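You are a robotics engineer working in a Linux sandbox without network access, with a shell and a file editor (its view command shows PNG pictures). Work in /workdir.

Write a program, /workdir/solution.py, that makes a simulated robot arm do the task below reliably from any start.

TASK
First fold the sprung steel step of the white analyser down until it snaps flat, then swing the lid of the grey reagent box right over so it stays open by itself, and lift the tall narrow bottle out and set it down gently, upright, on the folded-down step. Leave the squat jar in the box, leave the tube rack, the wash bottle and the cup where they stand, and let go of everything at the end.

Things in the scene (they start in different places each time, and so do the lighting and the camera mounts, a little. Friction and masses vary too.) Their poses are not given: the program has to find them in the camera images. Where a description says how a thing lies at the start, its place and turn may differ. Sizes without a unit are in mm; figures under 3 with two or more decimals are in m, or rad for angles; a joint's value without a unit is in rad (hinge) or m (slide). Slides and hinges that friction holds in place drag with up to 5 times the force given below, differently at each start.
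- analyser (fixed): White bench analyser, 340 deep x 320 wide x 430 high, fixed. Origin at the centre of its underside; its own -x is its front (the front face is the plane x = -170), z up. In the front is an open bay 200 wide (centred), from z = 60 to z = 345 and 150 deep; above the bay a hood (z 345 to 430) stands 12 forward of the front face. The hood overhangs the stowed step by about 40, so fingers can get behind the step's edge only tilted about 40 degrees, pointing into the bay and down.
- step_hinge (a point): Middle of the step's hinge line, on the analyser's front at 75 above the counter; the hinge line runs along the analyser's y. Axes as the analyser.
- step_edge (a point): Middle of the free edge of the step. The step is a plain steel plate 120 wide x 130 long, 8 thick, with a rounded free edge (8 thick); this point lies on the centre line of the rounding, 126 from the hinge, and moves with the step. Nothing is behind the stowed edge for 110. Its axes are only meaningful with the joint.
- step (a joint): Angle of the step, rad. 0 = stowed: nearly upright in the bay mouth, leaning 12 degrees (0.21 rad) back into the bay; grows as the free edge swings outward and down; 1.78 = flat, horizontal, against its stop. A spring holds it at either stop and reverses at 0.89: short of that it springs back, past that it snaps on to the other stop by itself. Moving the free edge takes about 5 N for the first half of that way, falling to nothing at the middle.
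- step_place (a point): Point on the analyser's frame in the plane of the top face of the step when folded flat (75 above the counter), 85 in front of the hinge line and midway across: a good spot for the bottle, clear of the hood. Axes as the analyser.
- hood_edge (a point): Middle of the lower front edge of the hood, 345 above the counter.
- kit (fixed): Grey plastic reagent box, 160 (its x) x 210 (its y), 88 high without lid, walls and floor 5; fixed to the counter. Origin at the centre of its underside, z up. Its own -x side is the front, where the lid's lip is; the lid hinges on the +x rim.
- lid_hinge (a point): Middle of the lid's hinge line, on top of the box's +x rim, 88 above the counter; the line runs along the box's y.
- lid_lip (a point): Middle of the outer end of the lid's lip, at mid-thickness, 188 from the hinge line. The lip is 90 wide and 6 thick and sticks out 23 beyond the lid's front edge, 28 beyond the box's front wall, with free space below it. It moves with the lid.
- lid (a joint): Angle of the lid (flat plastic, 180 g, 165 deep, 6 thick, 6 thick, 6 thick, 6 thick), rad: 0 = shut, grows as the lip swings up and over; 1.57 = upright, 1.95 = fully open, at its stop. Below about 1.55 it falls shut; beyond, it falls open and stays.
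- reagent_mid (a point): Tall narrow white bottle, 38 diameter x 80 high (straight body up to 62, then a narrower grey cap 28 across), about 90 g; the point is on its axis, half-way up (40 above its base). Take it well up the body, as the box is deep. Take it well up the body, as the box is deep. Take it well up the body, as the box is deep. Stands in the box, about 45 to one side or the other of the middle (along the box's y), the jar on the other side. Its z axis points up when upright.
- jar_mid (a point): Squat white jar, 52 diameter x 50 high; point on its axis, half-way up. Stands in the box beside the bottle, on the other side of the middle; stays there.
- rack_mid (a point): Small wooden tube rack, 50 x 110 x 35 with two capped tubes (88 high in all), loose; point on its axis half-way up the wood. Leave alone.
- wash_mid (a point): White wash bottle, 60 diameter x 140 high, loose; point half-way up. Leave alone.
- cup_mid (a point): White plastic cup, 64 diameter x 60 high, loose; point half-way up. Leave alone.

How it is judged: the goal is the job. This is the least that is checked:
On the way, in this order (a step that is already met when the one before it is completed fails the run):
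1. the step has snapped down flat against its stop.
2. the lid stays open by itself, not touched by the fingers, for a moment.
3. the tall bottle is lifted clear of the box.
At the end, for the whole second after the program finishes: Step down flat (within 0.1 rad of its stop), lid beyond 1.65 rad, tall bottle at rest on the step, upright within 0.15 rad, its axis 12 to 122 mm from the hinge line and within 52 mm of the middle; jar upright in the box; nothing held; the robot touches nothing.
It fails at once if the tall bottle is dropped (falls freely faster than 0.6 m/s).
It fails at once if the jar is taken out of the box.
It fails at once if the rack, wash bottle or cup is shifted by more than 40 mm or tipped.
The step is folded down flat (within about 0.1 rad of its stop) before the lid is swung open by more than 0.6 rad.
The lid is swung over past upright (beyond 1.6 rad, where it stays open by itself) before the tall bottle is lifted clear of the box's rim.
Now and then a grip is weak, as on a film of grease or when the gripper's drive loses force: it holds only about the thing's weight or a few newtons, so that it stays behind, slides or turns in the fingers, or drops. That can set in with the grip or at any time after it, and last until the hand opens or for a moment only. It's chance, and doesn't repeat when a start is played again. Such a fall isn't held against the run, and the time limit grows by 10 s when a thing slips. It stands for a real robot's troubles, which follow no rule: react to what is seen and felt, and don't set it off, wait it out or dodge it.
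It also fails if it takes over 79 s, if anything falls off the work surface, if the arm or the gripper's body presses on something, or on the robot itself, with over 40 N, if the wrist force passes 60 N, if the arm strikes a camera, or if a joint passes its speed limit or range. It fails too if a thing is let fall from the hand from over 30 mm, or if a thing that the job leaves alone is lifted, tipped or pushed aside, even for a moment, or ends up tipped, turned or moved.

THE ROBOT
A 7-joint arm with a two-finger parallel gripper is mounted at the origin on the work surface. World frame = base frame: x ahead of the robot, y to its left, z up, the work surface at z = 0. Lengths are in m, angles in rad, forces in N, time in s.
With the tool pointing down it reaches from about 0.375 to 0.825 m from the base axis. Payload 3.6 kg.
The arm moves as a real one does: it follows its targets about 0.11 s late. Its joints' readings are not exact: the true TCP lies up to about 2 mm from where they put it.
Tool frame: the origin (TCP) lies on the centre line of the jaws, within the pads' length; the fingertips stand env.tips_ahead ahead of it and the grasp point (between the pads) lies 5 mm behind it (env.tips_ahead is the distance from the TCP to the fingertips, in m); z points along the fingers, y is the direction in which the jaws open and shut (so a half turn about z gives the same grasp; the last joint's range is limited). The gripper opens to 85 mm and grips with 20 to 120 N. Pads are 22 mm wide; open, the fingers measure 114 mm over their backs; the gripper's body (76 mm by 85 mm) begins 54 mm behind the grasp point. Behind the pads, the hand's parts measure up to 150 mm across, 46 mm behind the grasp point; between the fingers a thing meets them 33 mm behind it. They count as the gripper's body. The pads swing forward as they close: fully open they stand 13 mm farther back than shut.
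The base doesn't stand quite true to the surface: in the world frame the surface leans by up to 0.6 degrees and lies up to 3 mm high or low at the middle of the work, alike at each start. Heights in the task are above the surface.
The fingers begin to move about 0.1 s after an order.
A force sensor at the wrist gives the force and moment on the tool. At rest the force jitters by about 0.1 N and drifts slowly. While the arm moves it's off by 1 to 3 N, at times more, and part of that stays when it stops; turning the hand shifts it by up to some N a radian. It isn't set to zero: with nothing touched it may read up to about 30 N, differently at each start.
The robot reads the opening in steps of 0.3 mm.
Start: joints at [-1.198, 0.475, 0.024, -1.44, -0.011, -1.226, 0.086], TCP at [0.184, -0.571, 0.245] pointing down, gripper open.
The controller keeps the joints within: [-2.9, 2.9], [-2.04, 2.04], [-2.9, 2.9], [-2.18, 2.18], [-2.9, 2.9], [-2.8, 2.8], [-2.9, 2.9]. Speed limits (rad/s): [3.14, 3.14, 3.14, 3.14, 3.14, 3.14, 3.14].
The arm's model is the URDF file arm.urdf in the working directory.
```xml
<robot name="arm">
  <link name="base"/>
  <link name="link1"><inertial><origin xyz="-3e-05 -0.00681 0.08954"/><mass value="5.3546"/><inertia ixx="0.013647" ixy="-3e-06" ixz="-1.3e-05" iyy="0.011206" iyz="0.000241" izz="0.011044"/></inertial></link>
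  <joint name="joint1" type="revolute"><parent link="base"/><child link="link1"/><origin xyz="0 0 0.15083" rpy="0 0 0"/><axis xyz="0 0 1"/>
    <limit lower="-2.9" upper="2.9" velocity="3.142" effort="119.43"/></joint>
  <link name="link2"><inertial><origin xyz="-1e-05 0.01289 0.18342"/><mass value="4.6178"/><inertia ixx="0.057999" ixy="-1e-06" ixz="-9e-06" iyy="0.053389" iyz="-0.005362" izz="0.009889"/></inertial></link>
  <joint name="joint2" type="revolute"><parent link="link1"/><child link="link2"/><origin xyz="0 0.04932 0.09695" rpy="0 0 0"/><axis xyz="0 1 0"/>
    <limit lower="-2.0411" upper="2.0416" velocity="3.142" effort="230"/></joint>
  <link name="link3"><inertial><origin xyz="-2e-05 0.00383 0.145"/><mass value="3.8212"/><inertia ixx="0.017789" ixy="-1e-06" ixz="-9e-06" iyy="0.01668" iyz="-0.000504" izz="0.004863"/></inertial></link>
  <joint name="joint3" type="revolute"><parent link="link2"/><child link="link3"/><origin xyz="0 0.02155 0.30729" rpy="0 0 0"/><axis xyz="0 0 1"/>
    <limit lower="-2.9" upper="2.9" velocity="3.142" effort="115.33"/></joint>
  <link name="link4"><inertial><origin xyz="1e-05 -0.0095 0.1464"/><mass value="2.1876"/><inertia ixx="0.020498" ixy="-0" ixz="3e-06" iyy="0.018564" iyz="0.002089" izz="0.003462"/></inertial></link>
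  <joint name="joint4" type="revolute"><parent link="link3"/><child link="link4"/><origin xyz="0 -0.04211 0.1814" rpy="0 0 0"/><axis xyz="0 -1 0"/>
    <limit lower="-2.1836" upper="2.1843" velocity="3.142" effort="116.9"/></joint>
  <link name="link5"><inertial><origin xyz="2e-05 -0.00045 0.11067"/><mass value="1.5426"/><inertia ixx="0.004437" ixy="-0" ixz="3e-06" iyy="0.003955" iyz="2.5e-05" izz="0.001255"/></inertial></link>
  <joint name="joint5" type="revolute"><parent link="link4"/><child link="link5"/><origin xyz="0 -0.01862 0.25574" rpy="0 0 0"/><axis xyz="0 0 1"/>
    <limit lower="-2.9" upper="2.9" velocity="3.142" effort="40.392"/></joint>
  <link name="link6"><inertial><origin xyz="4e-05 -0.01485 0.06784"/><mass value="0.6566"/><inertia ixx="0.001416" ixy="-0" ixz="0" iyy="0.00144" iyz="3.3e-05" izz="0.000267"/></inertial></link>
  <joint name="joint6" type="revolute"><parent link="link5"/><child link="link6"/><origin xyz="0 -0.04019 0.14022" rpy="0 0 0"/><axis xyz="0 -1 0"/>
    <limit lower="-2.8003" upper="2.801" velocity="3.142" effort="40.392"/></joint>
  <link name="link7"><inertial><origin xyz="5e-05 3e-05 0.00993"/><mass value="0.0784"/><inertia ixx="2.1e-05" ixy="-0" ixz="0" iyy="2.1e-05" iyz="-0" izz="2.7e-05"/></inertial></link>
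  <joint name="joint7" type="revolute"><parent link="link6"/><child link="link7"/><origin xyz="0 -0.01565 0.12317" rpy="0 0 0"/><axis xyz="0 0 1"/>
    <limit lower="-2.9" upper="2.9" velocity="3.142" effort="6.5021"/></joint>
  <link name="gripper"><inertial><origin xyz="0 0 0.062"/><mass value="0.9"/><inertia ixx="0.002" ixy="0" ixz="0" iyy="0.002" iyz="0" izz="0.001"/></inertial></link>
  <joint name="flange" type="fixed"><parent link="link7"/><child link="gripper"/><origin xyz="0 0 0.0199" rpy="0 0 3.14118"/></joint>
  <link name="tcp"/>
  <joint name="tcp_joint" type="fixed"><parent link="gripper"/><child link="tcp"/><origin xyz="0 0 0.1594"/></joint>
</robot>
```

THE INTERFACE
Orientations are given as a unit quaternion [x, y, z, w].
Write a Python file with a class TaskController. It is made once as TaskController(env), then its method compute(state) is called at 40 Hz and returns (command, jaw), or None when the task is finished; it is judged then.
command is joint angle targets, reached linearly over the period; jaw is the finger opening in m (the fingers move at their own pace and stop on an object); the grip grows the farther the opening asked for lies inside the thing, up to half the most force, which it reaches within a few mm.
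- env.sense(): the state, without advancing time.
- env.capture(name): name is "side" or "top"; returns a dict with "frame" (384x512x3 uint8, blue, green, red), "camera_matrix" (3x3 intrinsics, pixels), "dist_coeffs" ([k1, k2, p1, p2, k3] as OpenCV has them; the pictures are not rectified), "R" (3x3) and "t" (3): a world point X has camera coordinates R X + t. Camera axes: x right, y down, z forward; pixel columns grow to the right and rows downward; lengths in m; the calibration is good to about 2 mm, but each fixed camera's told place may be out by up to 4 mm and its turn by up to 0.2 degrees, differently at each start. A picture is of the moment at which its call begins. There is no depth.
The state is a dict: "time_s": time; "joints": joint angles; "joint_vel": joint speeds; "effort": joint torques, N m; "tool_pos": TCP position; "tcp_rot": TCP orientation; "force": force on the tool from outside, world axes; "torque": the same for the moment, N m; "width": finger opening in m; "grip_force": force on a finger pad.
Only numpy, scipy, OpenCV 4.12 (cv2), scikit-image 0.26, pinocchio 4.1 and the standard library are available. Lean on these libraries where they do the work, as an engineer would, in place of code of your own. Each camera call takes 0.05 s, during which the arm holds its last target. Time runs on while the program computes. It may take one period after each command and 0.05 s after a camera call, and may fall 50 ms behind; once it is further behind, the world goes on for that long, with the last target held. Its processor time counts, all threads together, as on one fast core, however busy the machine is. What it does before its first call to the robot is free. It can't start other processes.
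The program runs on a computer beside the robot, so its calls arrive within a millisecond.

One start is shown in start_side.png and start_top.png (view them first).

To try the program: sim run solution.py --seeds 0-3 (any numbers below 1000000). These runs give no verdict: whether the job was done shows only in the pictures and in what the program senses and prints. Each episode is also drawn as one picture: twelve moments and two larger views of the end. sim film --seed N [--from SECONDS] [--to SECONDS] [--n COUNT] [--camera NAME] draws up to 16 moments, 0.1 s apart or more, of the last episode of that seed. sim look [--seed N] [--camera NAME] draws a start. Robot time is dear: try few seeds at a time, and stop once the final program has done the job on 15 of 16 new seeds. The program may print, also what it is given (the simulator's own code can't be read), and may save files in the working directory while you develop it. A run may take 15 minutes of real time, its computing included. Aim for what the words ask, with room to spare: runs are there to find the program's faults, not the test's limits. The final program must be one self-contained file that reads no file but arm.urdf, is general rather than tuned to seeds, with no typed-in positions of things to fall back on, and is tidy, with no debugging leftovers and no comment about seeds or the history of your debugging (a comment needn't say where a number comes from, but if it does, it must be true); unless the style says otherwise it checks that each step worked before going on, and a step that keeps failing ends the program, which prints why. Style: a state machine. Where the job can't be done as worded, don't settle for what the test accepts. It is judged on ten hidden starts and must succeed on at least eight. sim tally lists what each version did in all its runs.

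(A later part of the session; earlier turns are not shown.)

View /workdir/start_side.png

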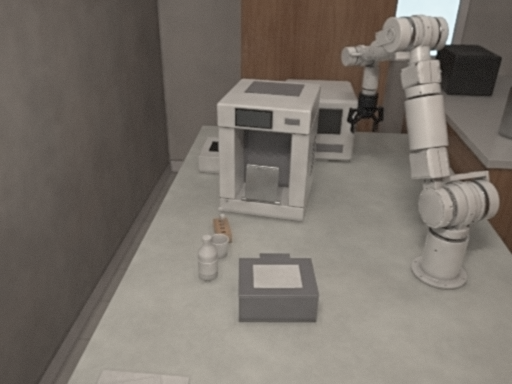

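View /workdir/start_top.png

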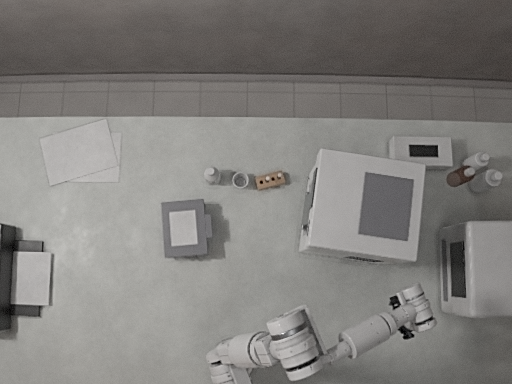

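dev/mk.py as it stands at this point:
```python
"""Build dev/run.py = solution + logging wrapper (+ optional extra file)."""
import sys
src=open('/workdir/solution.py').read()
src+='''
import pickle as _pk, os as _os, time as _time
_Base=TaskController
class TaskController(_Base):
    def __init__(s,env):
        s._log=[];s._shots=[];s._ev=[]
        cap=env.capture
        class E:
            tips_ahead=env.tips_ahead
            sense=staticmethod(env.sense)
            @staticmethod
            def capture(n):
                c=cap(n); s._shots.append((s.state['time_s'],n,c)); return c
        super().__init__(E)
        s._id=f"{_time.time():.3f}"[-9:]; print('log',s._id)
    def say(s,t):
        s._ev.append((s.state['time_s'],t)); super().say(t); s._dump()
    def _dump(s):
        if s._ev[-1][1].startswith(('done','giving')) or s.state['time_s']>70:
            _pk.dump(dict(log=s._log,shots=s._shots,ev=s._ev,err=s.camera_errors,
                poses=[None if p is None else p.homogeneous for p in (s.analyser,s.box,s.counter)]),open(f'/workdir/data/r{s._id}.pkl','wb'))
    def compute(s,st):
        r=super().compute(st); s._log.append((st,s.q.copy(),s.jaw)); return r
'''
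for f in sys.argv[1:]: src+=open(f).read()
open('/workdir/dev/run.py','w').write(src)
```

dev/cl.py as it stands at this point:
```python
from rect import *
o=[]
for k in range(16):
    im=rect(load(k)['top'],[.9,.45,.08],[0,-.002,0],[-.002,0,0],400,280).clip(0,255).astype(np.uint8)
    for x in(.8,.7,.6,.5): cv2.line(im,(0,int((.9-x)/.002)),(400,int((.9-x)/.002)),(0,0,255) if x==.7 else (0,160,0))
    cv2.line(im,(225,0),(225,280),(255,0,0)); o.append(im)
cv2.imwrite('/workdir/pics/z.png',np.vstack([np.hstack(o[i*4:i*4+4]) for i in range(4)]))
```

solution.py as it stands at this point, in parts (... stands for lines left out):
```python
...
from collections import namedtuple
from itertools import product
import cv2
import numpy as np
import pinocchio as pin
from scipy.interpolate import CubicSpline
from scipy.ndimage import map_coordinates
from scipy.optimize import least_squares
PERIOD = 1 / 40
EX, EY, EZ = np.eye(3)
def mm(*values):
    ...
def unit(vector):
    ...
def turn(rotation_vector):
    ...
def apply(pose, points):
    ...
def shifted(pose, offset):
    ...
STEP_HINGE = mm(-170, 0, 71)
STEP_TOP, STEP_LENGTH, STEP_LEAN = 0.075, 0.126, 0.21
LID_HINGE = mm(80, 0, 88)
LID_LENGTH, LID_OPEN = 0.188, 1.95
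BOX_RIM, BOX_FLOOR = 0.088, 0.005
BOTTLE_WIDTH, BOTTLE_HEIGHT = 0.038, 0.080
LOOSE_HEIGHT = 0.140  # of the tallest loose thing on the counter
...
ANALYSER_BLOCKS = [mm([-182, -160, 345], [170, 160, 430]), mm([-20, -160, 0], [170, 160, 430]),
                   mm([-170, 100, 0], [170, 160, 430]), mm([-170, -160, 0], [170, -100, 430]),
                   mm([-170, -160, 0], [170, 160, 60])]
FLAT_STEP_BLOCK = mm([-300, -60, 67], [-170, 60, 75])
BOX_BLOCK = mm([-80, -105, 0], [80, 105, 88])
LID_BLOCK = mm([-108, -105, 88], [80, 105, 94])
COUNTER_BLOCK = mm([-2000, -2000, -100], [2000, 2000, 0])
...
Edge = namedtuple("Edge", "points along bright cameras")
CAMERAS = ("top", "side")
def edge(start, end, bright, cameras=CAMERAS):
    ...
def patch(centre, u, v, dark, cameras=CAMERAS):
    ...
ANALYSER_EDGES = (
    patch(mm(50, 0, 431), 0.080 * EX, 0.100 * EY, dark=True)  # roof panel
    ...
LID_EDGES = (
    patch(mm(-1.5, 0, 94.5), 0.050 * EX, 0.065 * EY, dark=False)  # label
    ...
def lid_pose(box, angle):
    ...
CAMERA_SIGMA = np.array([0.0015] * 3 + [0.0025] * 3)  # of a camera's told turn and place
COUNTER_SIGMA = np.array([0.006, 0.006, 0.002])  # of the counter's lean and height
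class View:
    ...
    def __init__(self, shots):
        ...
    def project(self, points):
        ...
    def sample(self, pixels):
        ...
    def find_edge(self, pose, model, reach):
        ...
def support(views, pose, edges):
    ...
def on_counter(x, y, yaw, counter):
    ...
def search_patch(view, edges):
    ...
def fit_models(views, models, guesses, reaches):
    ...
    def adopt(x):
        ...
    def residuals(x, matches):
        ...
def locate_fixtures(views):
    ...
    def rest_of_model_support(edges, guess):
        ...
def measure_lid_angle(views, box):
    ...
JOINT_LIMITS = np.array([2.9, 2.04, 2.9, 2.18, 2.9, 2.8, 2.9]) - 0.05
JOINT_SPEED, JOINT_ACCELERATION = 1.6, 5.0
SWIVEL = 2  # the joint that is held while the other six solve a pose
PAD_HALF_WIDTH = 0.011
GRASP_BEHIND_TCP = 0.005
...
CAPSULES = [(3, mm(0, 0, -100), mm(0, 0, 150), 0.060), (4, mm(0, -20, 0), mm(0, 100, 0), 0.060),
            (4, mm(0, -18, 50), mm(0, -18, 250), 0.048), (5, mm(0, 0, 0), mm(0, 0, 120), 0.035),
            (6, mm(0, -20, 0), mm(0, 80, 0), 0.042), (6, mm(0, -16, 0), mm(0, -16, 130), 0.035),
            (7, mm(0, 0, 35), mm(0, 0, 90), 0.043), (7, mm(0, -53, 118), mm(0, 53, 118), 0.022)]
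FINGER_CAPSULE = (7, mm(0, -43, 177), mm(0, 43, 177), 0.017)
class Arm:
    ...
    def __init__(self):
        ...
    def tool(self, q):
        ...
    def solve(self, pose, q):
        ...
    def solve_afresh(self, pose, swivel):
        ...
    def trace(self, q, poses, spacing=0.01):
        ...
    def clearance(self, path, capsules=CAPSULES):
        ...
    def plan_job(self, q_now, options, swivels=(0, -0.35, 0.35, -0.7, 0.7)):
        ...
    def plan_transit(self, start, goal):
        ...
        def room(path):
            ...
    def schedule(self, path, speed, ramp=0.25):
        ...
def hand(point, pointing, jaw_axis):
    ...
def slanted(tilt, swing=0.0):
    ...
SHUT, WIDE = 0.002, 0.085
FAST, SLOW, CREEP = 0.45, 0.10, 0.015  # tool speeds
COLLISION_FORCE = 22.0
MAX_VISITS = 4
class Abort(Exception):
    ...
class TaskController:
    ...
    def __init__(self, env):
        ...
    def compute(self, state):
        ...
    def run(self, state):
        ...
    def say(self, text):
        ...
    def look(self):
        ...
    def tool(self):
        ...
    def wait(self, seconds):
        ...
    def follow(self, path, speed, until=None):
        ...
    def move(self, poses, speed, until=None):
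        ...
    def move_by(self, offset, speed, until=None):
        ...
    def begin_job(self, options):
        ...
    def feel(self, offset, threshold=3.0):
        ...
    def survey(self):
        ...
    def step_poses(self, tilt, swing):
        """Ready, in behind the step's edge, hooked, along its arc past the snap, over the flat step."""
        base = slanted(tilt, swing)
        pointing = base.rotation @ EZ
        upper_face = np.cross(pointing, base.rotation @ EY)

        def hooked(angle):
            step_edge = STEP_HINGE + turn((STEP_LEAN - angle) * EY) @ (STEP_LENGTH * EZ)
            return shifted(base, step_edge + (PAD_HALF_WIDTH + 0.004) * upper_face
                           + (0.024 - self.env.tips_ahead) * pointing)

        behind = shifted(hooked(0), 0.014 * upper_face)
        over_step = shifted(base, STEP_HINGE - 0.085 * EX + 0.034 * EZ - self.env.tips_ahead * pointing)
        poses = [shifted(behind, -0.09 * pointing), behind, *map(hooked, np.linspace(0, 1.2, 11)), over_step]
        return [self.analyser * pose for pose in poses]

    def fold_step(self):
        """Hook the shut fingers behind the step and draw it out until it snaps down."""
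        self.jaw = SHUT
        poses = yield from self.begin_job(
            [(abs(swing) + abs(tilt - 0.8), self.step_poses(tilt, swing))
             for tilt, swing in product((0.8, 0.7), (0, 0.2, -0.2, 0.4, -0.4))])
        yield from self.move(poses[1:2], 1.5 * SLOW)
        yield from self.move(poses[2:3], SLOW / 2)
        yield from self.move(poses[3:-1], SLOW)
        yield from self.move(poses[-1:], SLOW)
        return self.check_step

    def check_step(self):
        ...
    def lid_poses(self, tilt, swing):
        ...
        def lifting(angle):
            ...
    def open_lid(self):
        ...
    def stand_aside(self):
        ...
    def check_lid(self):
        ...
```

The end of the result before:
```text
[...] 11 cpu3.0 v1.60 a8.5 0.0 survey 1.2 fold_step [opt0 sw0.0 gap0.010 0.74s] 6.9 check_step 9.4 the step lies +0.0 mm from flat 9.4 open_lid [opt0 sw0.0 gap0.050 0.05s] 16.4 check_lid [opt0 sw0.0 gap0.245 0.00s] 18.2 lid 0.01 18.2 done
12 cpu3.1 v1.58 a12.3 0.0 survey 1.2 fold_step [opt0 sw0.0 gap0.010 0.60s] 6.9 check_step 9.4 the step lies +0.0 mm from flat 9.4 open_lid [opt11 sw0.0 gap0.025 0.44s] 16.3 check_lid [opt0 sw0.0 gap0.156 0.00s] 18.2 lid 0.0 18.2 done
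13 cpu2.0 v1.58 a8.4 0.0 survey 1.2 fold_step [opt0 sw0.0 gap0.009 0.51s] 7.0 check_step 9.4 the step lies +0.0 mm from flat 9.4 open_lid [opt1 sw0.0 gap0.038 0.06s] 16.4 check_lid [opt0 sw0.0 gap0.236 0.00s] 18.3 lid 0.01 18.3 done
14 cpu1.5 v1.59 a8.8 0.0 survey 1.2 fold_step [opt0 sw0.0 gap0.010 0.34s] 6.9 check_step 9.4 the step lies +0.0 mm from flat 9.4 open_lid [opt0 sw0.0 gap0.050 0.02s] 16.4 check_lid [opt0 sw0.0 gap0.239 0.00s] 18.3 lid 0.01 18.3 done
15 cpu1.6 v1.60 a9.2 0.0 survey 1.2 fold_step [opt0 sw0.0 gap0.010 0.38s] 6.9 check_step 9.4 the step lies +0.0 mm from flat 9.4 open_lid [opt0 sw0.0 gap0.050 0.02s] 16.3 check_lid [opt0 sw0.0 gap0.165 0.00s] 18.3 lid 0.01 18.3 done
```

```bash
cd /workdir; sed -i 's/abs(tilt - 0.8), self.step/abs(tilt - 0.87), self.step/; s/product((0.8, 0.7), (0, 0.2, -0.2, 0.4, -0.4))/product((0.87, 0.78), (0, 0.2, -0.2, 0.4, -0.4))/; s/0.014 \* upper_face/0.011 * upper_face/; s/0.025 - gap/0.02 - gap/' solution.py; python3 dev/mk.py; time sim run dev/run.py --seeds 0-1
```

```text
seed 0: ran (20.36 s, 0.18 s of it while the program computed)
  peaks (forces smoothed over 0.04 s; joint_speed as a share of its limit): {'wrist_N': 10.97, 'joint_speed': 0.52}
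  printed:
    log 24307.354
      0.0 s  survey
      1.6 s  fold_step
      7.2 s  check_step
     10.0 s  the step lies +0.0 mm from flat
     10.0 s  open_lid
     16.9 s  check_lid
     18.9 s  lid 1.94
     18.9 s  done
seed 1: ran (20.54 s, 0.24 s of it while the program computed)
  peaks (forces smoothed over 0.04 s; joint_speed as a share of its limit): {'wrist_N': 18.73, 'joint_speed': 0.54}
  printed:
    log 24307.563
      0.0 s  survey
      1.6 s  fold_step
      7.4 s  check_step
     10.2 s  the step lies -0.9 mm from flat
     10.2 s  open_lid
     17.1 s  check_lid
     19.0 s  lid 1.95
     19.0 s  done
seed 0 drawn, picture: /workdir/pics/film_18_0.png
seed 1 drawn, picture: /workdir/pics/film_18_1.png
2 run

real	0m57.249s
user	0m0.043s
sys	0m0.012s
```

View /workdir/pics/film_18_0.png

```bash
cd /workdir; cat > dev/plot.py <<'E'
import sys,pickle,cv2,numpy as np; sys.path.insert(0,'/workdir')
import solution as S
def plot(f,t0=0,t1=99,W=1700):
    d=pickle.load(open(f'/workdir/data/r{f}.pkl','rb')); L=[l for l in d['log'] if t0<=l[0]['time_s']<=t1]
    t=np.array([l[0]['time_s'] for l in L]); g=lambda k:np.array([l[0][k] for l in L]); A=S.Arm()
    F=g('force');F=F-np.median(F,0); cmd=np.array([A.tool(l[1]).translation for l in L])
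    rows=[('F',F),('z/lag mm',np.c_[(g('tool_pos')-cmd).clip(-.005,.005)*1e3]),('z',g('tool_pos')[:,2:]),('width,grip',np.c_[g('width')*1e3,g('grip_force')])]
    o=[];X=lambda x:((x-t[0])/(t[-1]-t[0])*(W-1))
    for n,Y in rows:
        H=300 if n=='F' else 130
        im=np.full((H,W,3),255,np.uint8);lo,hi=Y.min(),Y.max()+1e-6
        for s in range(int(t[0])+1,int(t[-1])+1): cv2.line(im,(int(X(s)),0),(int(X(s)),H),(225,)*3);cv2.putText(im,str(s),(int(X(s)),H-3),0,.35,(0,0,0))
        for i in range(Y.shape[1]): cv2.polylines(im,[np.c_[X(t),H-5-(Y[:,i]-lo)/(hi-lo)*(H-10)].astype(np.int32)],0,[(0,0,255),(0,160,0),(255,0,0)][i])
        cv2.putText(im,f'{n} {lo:.2f}..{hi:.2f}',(5,14),0,.5,(0,0,0))
        if n=='z':
            for i,(s,e) in enumerate(d['ev']): cv2.putText(im,'|'+e[:14],(int(X(s)),30+12*(i%4)),0,.4,(0,0,0))
        im[-1]=0;o.append(im)
    return np.vstack(o)
if __name__=='__main__':
    cv2.imwrite('/workdir/pics/p.png',np.vstack([plot(a.split(':')[0],*map(float,a.split(':')[1:])) for a in sys.argv[1:]]))
E
python3 dev/plot.py 24307.354 24307.563; python3 - <<'E'
import pickle,cv2,numpy as np
o=[]
for f in('24307.354','24307.563'):
    d=pickle.load(open(f'data/r{f}.pkl','rb'))
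    t=[c['frame'] for _,n,c in d['shots'] if n=='top'][-1]; s=[c['frame'] for _,n,c in d['shots'] if n=='side'][-1]
    o.append(np.hstack([cv2.resize(t[150:270,120:340],None,fx=5,fy=5,interpolation=2),cv2.resize(s[140:340,170:350],None,fx=3,fy=3,interpolation=2)]))
cv2.imwrite('pics/z.png',np.vstack(o))
E
```

View /workdir/pics/p.png

View /workdir/pics/z.png

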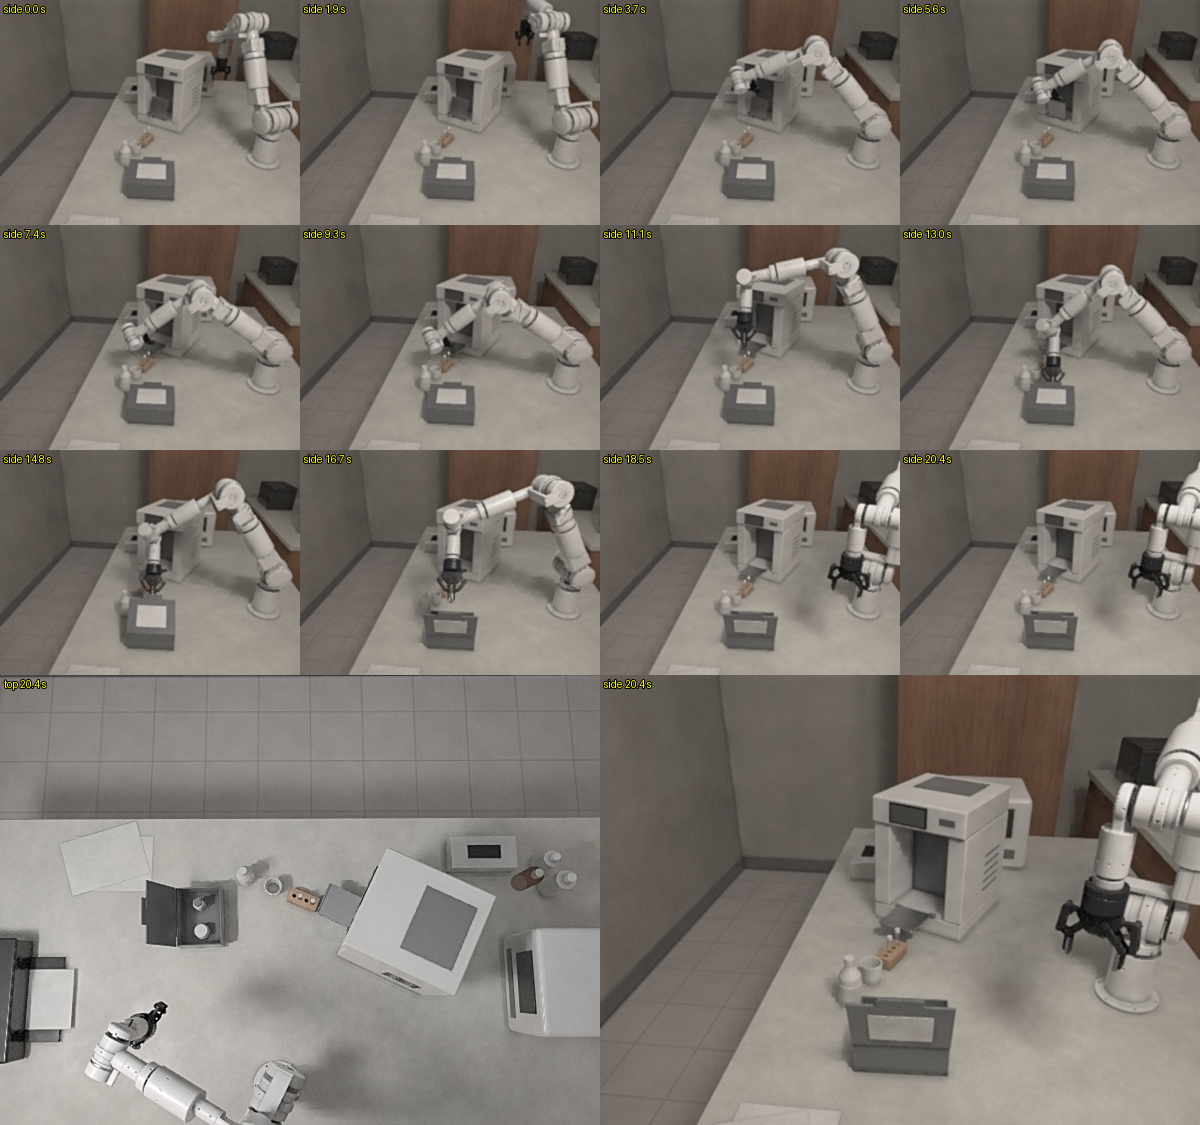

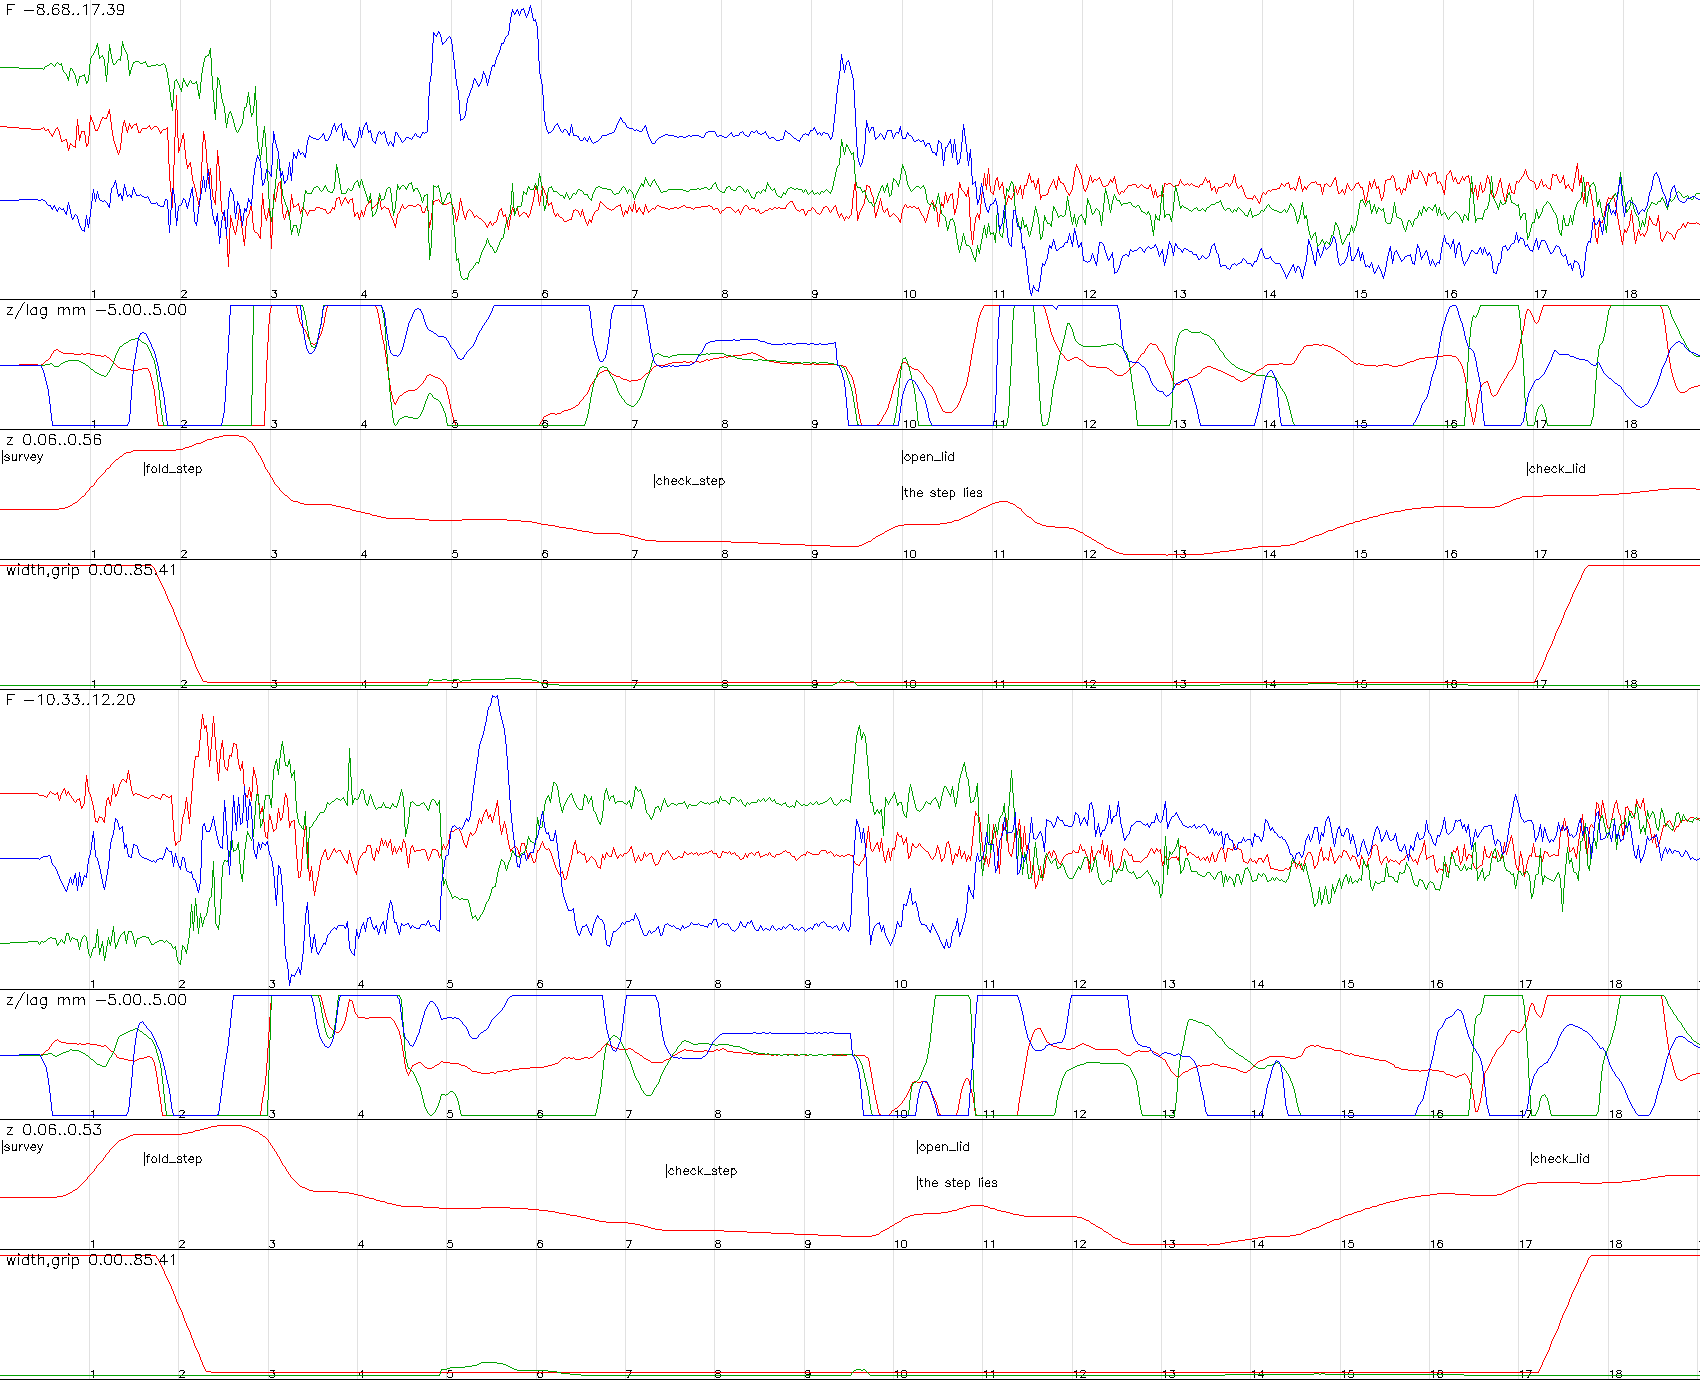

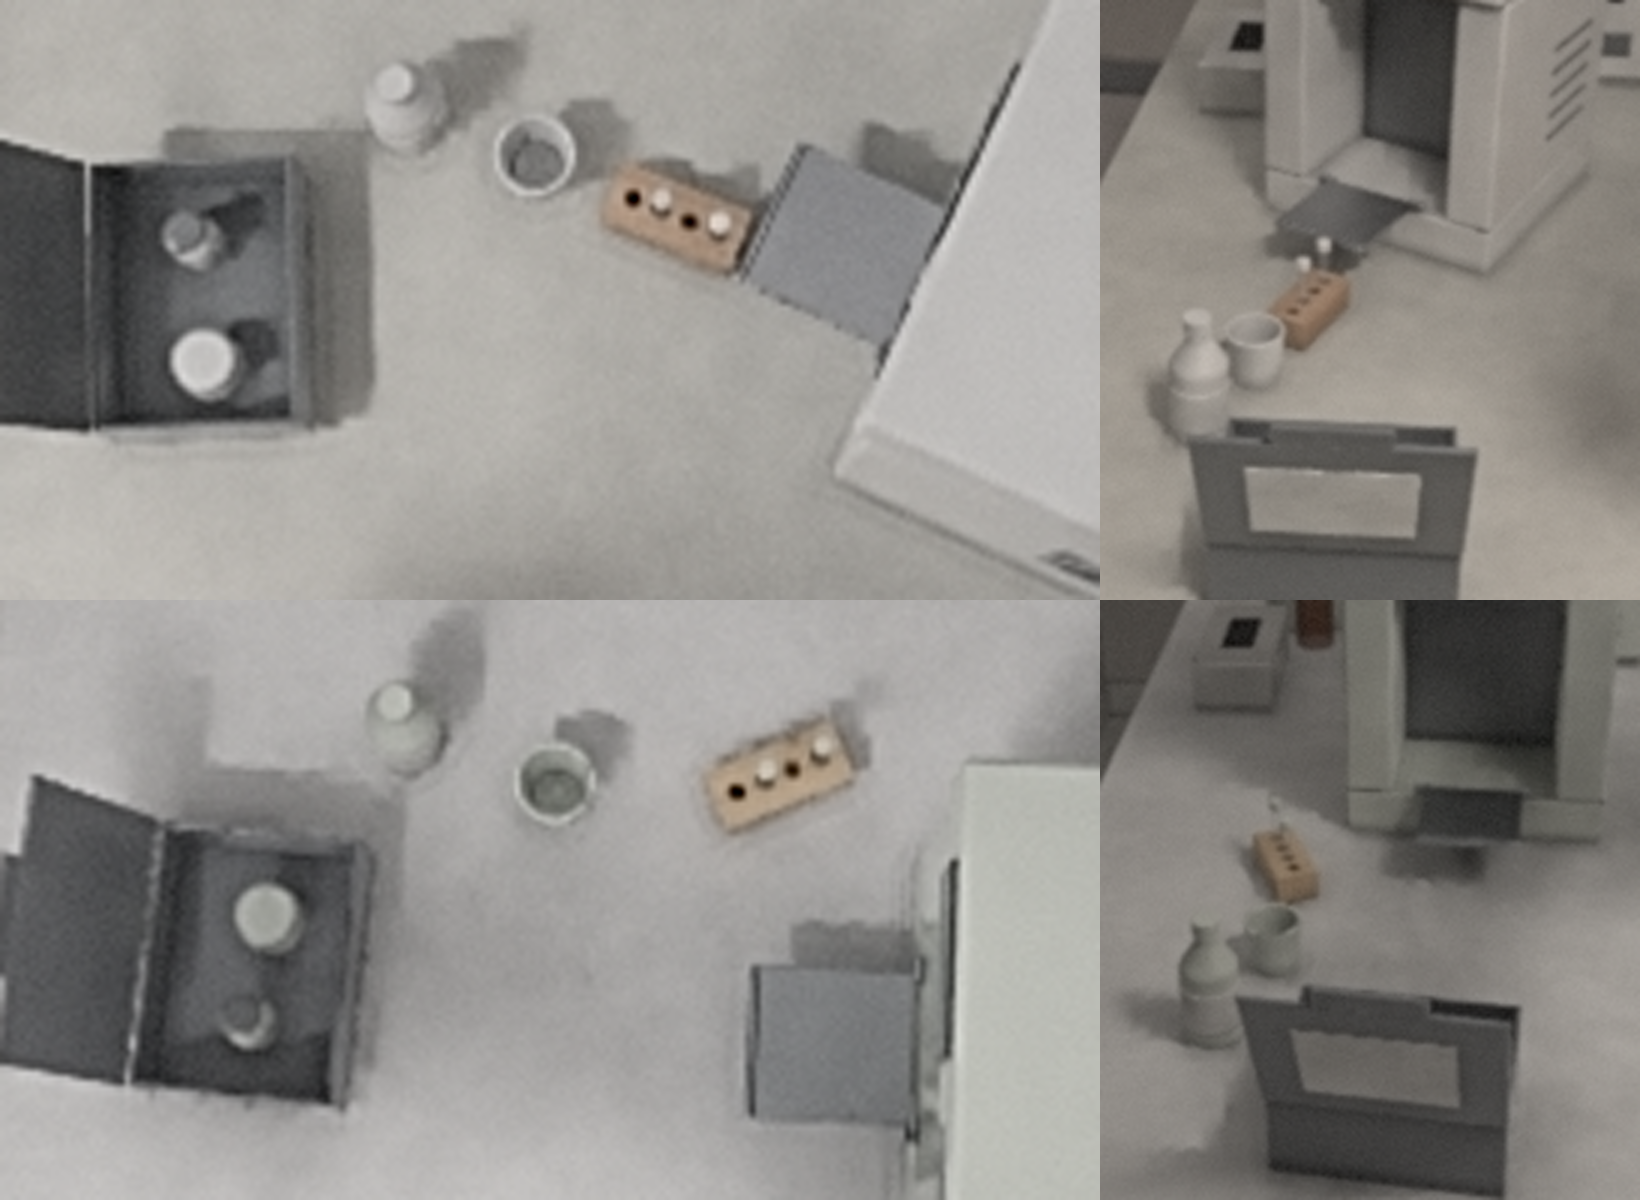

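```bash
cd /workdir; python3 - <<'E'
import pickle,cv2,numpy as np,pinocchio as pin,solution as S
from scipy.spatial.transform import Rotation as Ro
np.set_printoptions(suppress=True,precision=2,linewidth=200)
o=[]
for f in('24307.354','24307.563'):
    d=pickle.load(open(f'data/r{f}.pkl','rb'))
    for t in(0.4,1.7,3.6,8,12,13,18.8):
        L=[l[0] for l in d['log'] if abs(l[0]['time_s']-t)<.13]
        F=np.mean([l['force'] for l in L],0);R=Ro.from_quat(L[0]['tcp_rot']).as_matrix()
        print(t,F,R.T@F,np.mean([l['torque'] for l in L],0))
    A,B,C=[pin.SE3(p) for p in d['poses']]
    v=S.View([c for _,n,c in d['shots'] if n=='top'][-2:]);v.error=d['err']['top']
    X,Y=np.meshgrid(np.arange(-340,-140,.5)/1e3,np.arange(100,-100,-.5)/1e3)
    a=v.sample(v.project(S.apply(A,np.stack([X,Y,0*X+.075],-1))));a=cv2.cvtColor(a.astype(np.uint8),8);cv2.rectangle(a,(80,80),(340,320),(0,0,255))
    X,Y=np.meshgrid(np.arange(-100,100,.5)/1e3,np.arange(100,-100,-.5)/1e3)
    b=v.sample(v.project(S.apply(B,np.stack([X,Y,0*X+.067],-1))));b=cv2.cvtColor(b.astype(np.uint8),8);cv2.line(b,(200,0),(200,400),(0,0,255))
    o.append(np.hstack([a,b]))
cv2.imwrite('pics/z.png',np.vstack(o))
E
```

View /workdir/pics/z.png

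```text
0.4 [  5.1   10.23 -17.36] [-8.15 -7.96 17.39] [ 0.34 -0.    0.09]
1.7 [  5.16  10.55 -17.5 ] [-8.51 -8.1  17.5 ] [0.34 0.   0.1 ]
3.6 [ -2.14  -0.62 -11.55] [ 7.79 -1.68  8.65] [ 0.64 -0.38 -0.03]
8 [ -2.09  -0.54 -11.46] [ 7.82 -1.64  8.49] [ 0.65 -0.39 -0.02]
12 [  0.54  -3.03 -21.85] [-17.2    0.24  13.82] [-1.04 -0.25  0.02]
13 [  0.04  -2.12 -21.92] [-16.57   0.02  14.5 ] [-1.02 -0.26  0.02]
18.8 [ -3.44  -1.24 -17.2 ] [-2.91 -2.14 17.2 ] [-0.17  0.    0.04]
0.4 [ 1.41 -9.65 -4.39] [9.6 1.7 4.4] [0.02 0.01 0.02]
1.7 [ 1.3  -9.55 -4.55] [9.45 1.79 4.6 ] [0.02 0.   0.02]
3.6 [ -4.01   0.41 -11.02] [ 8.06 -4.61  7.18] [0.45 0.09 0.01]
8 [-3.08  1.26 -9.59] [ 7.98 -3.19  5.41] [0.46 0.06 0.03]
12 [-3.05 -4.15 -1.64] [-4.37 -2.59 -1.85] [-0.42  0.04  0.02]
13 [-3.21 -4.3  -1.4 ] [-4.35 -2.65 -2.18] [-0.46  0.04  0.02]
18.8 [-0.72 -0.22 -4.04] [-0.58 -0.39  4.05] [-0.06  0.08 -0.  ]
```

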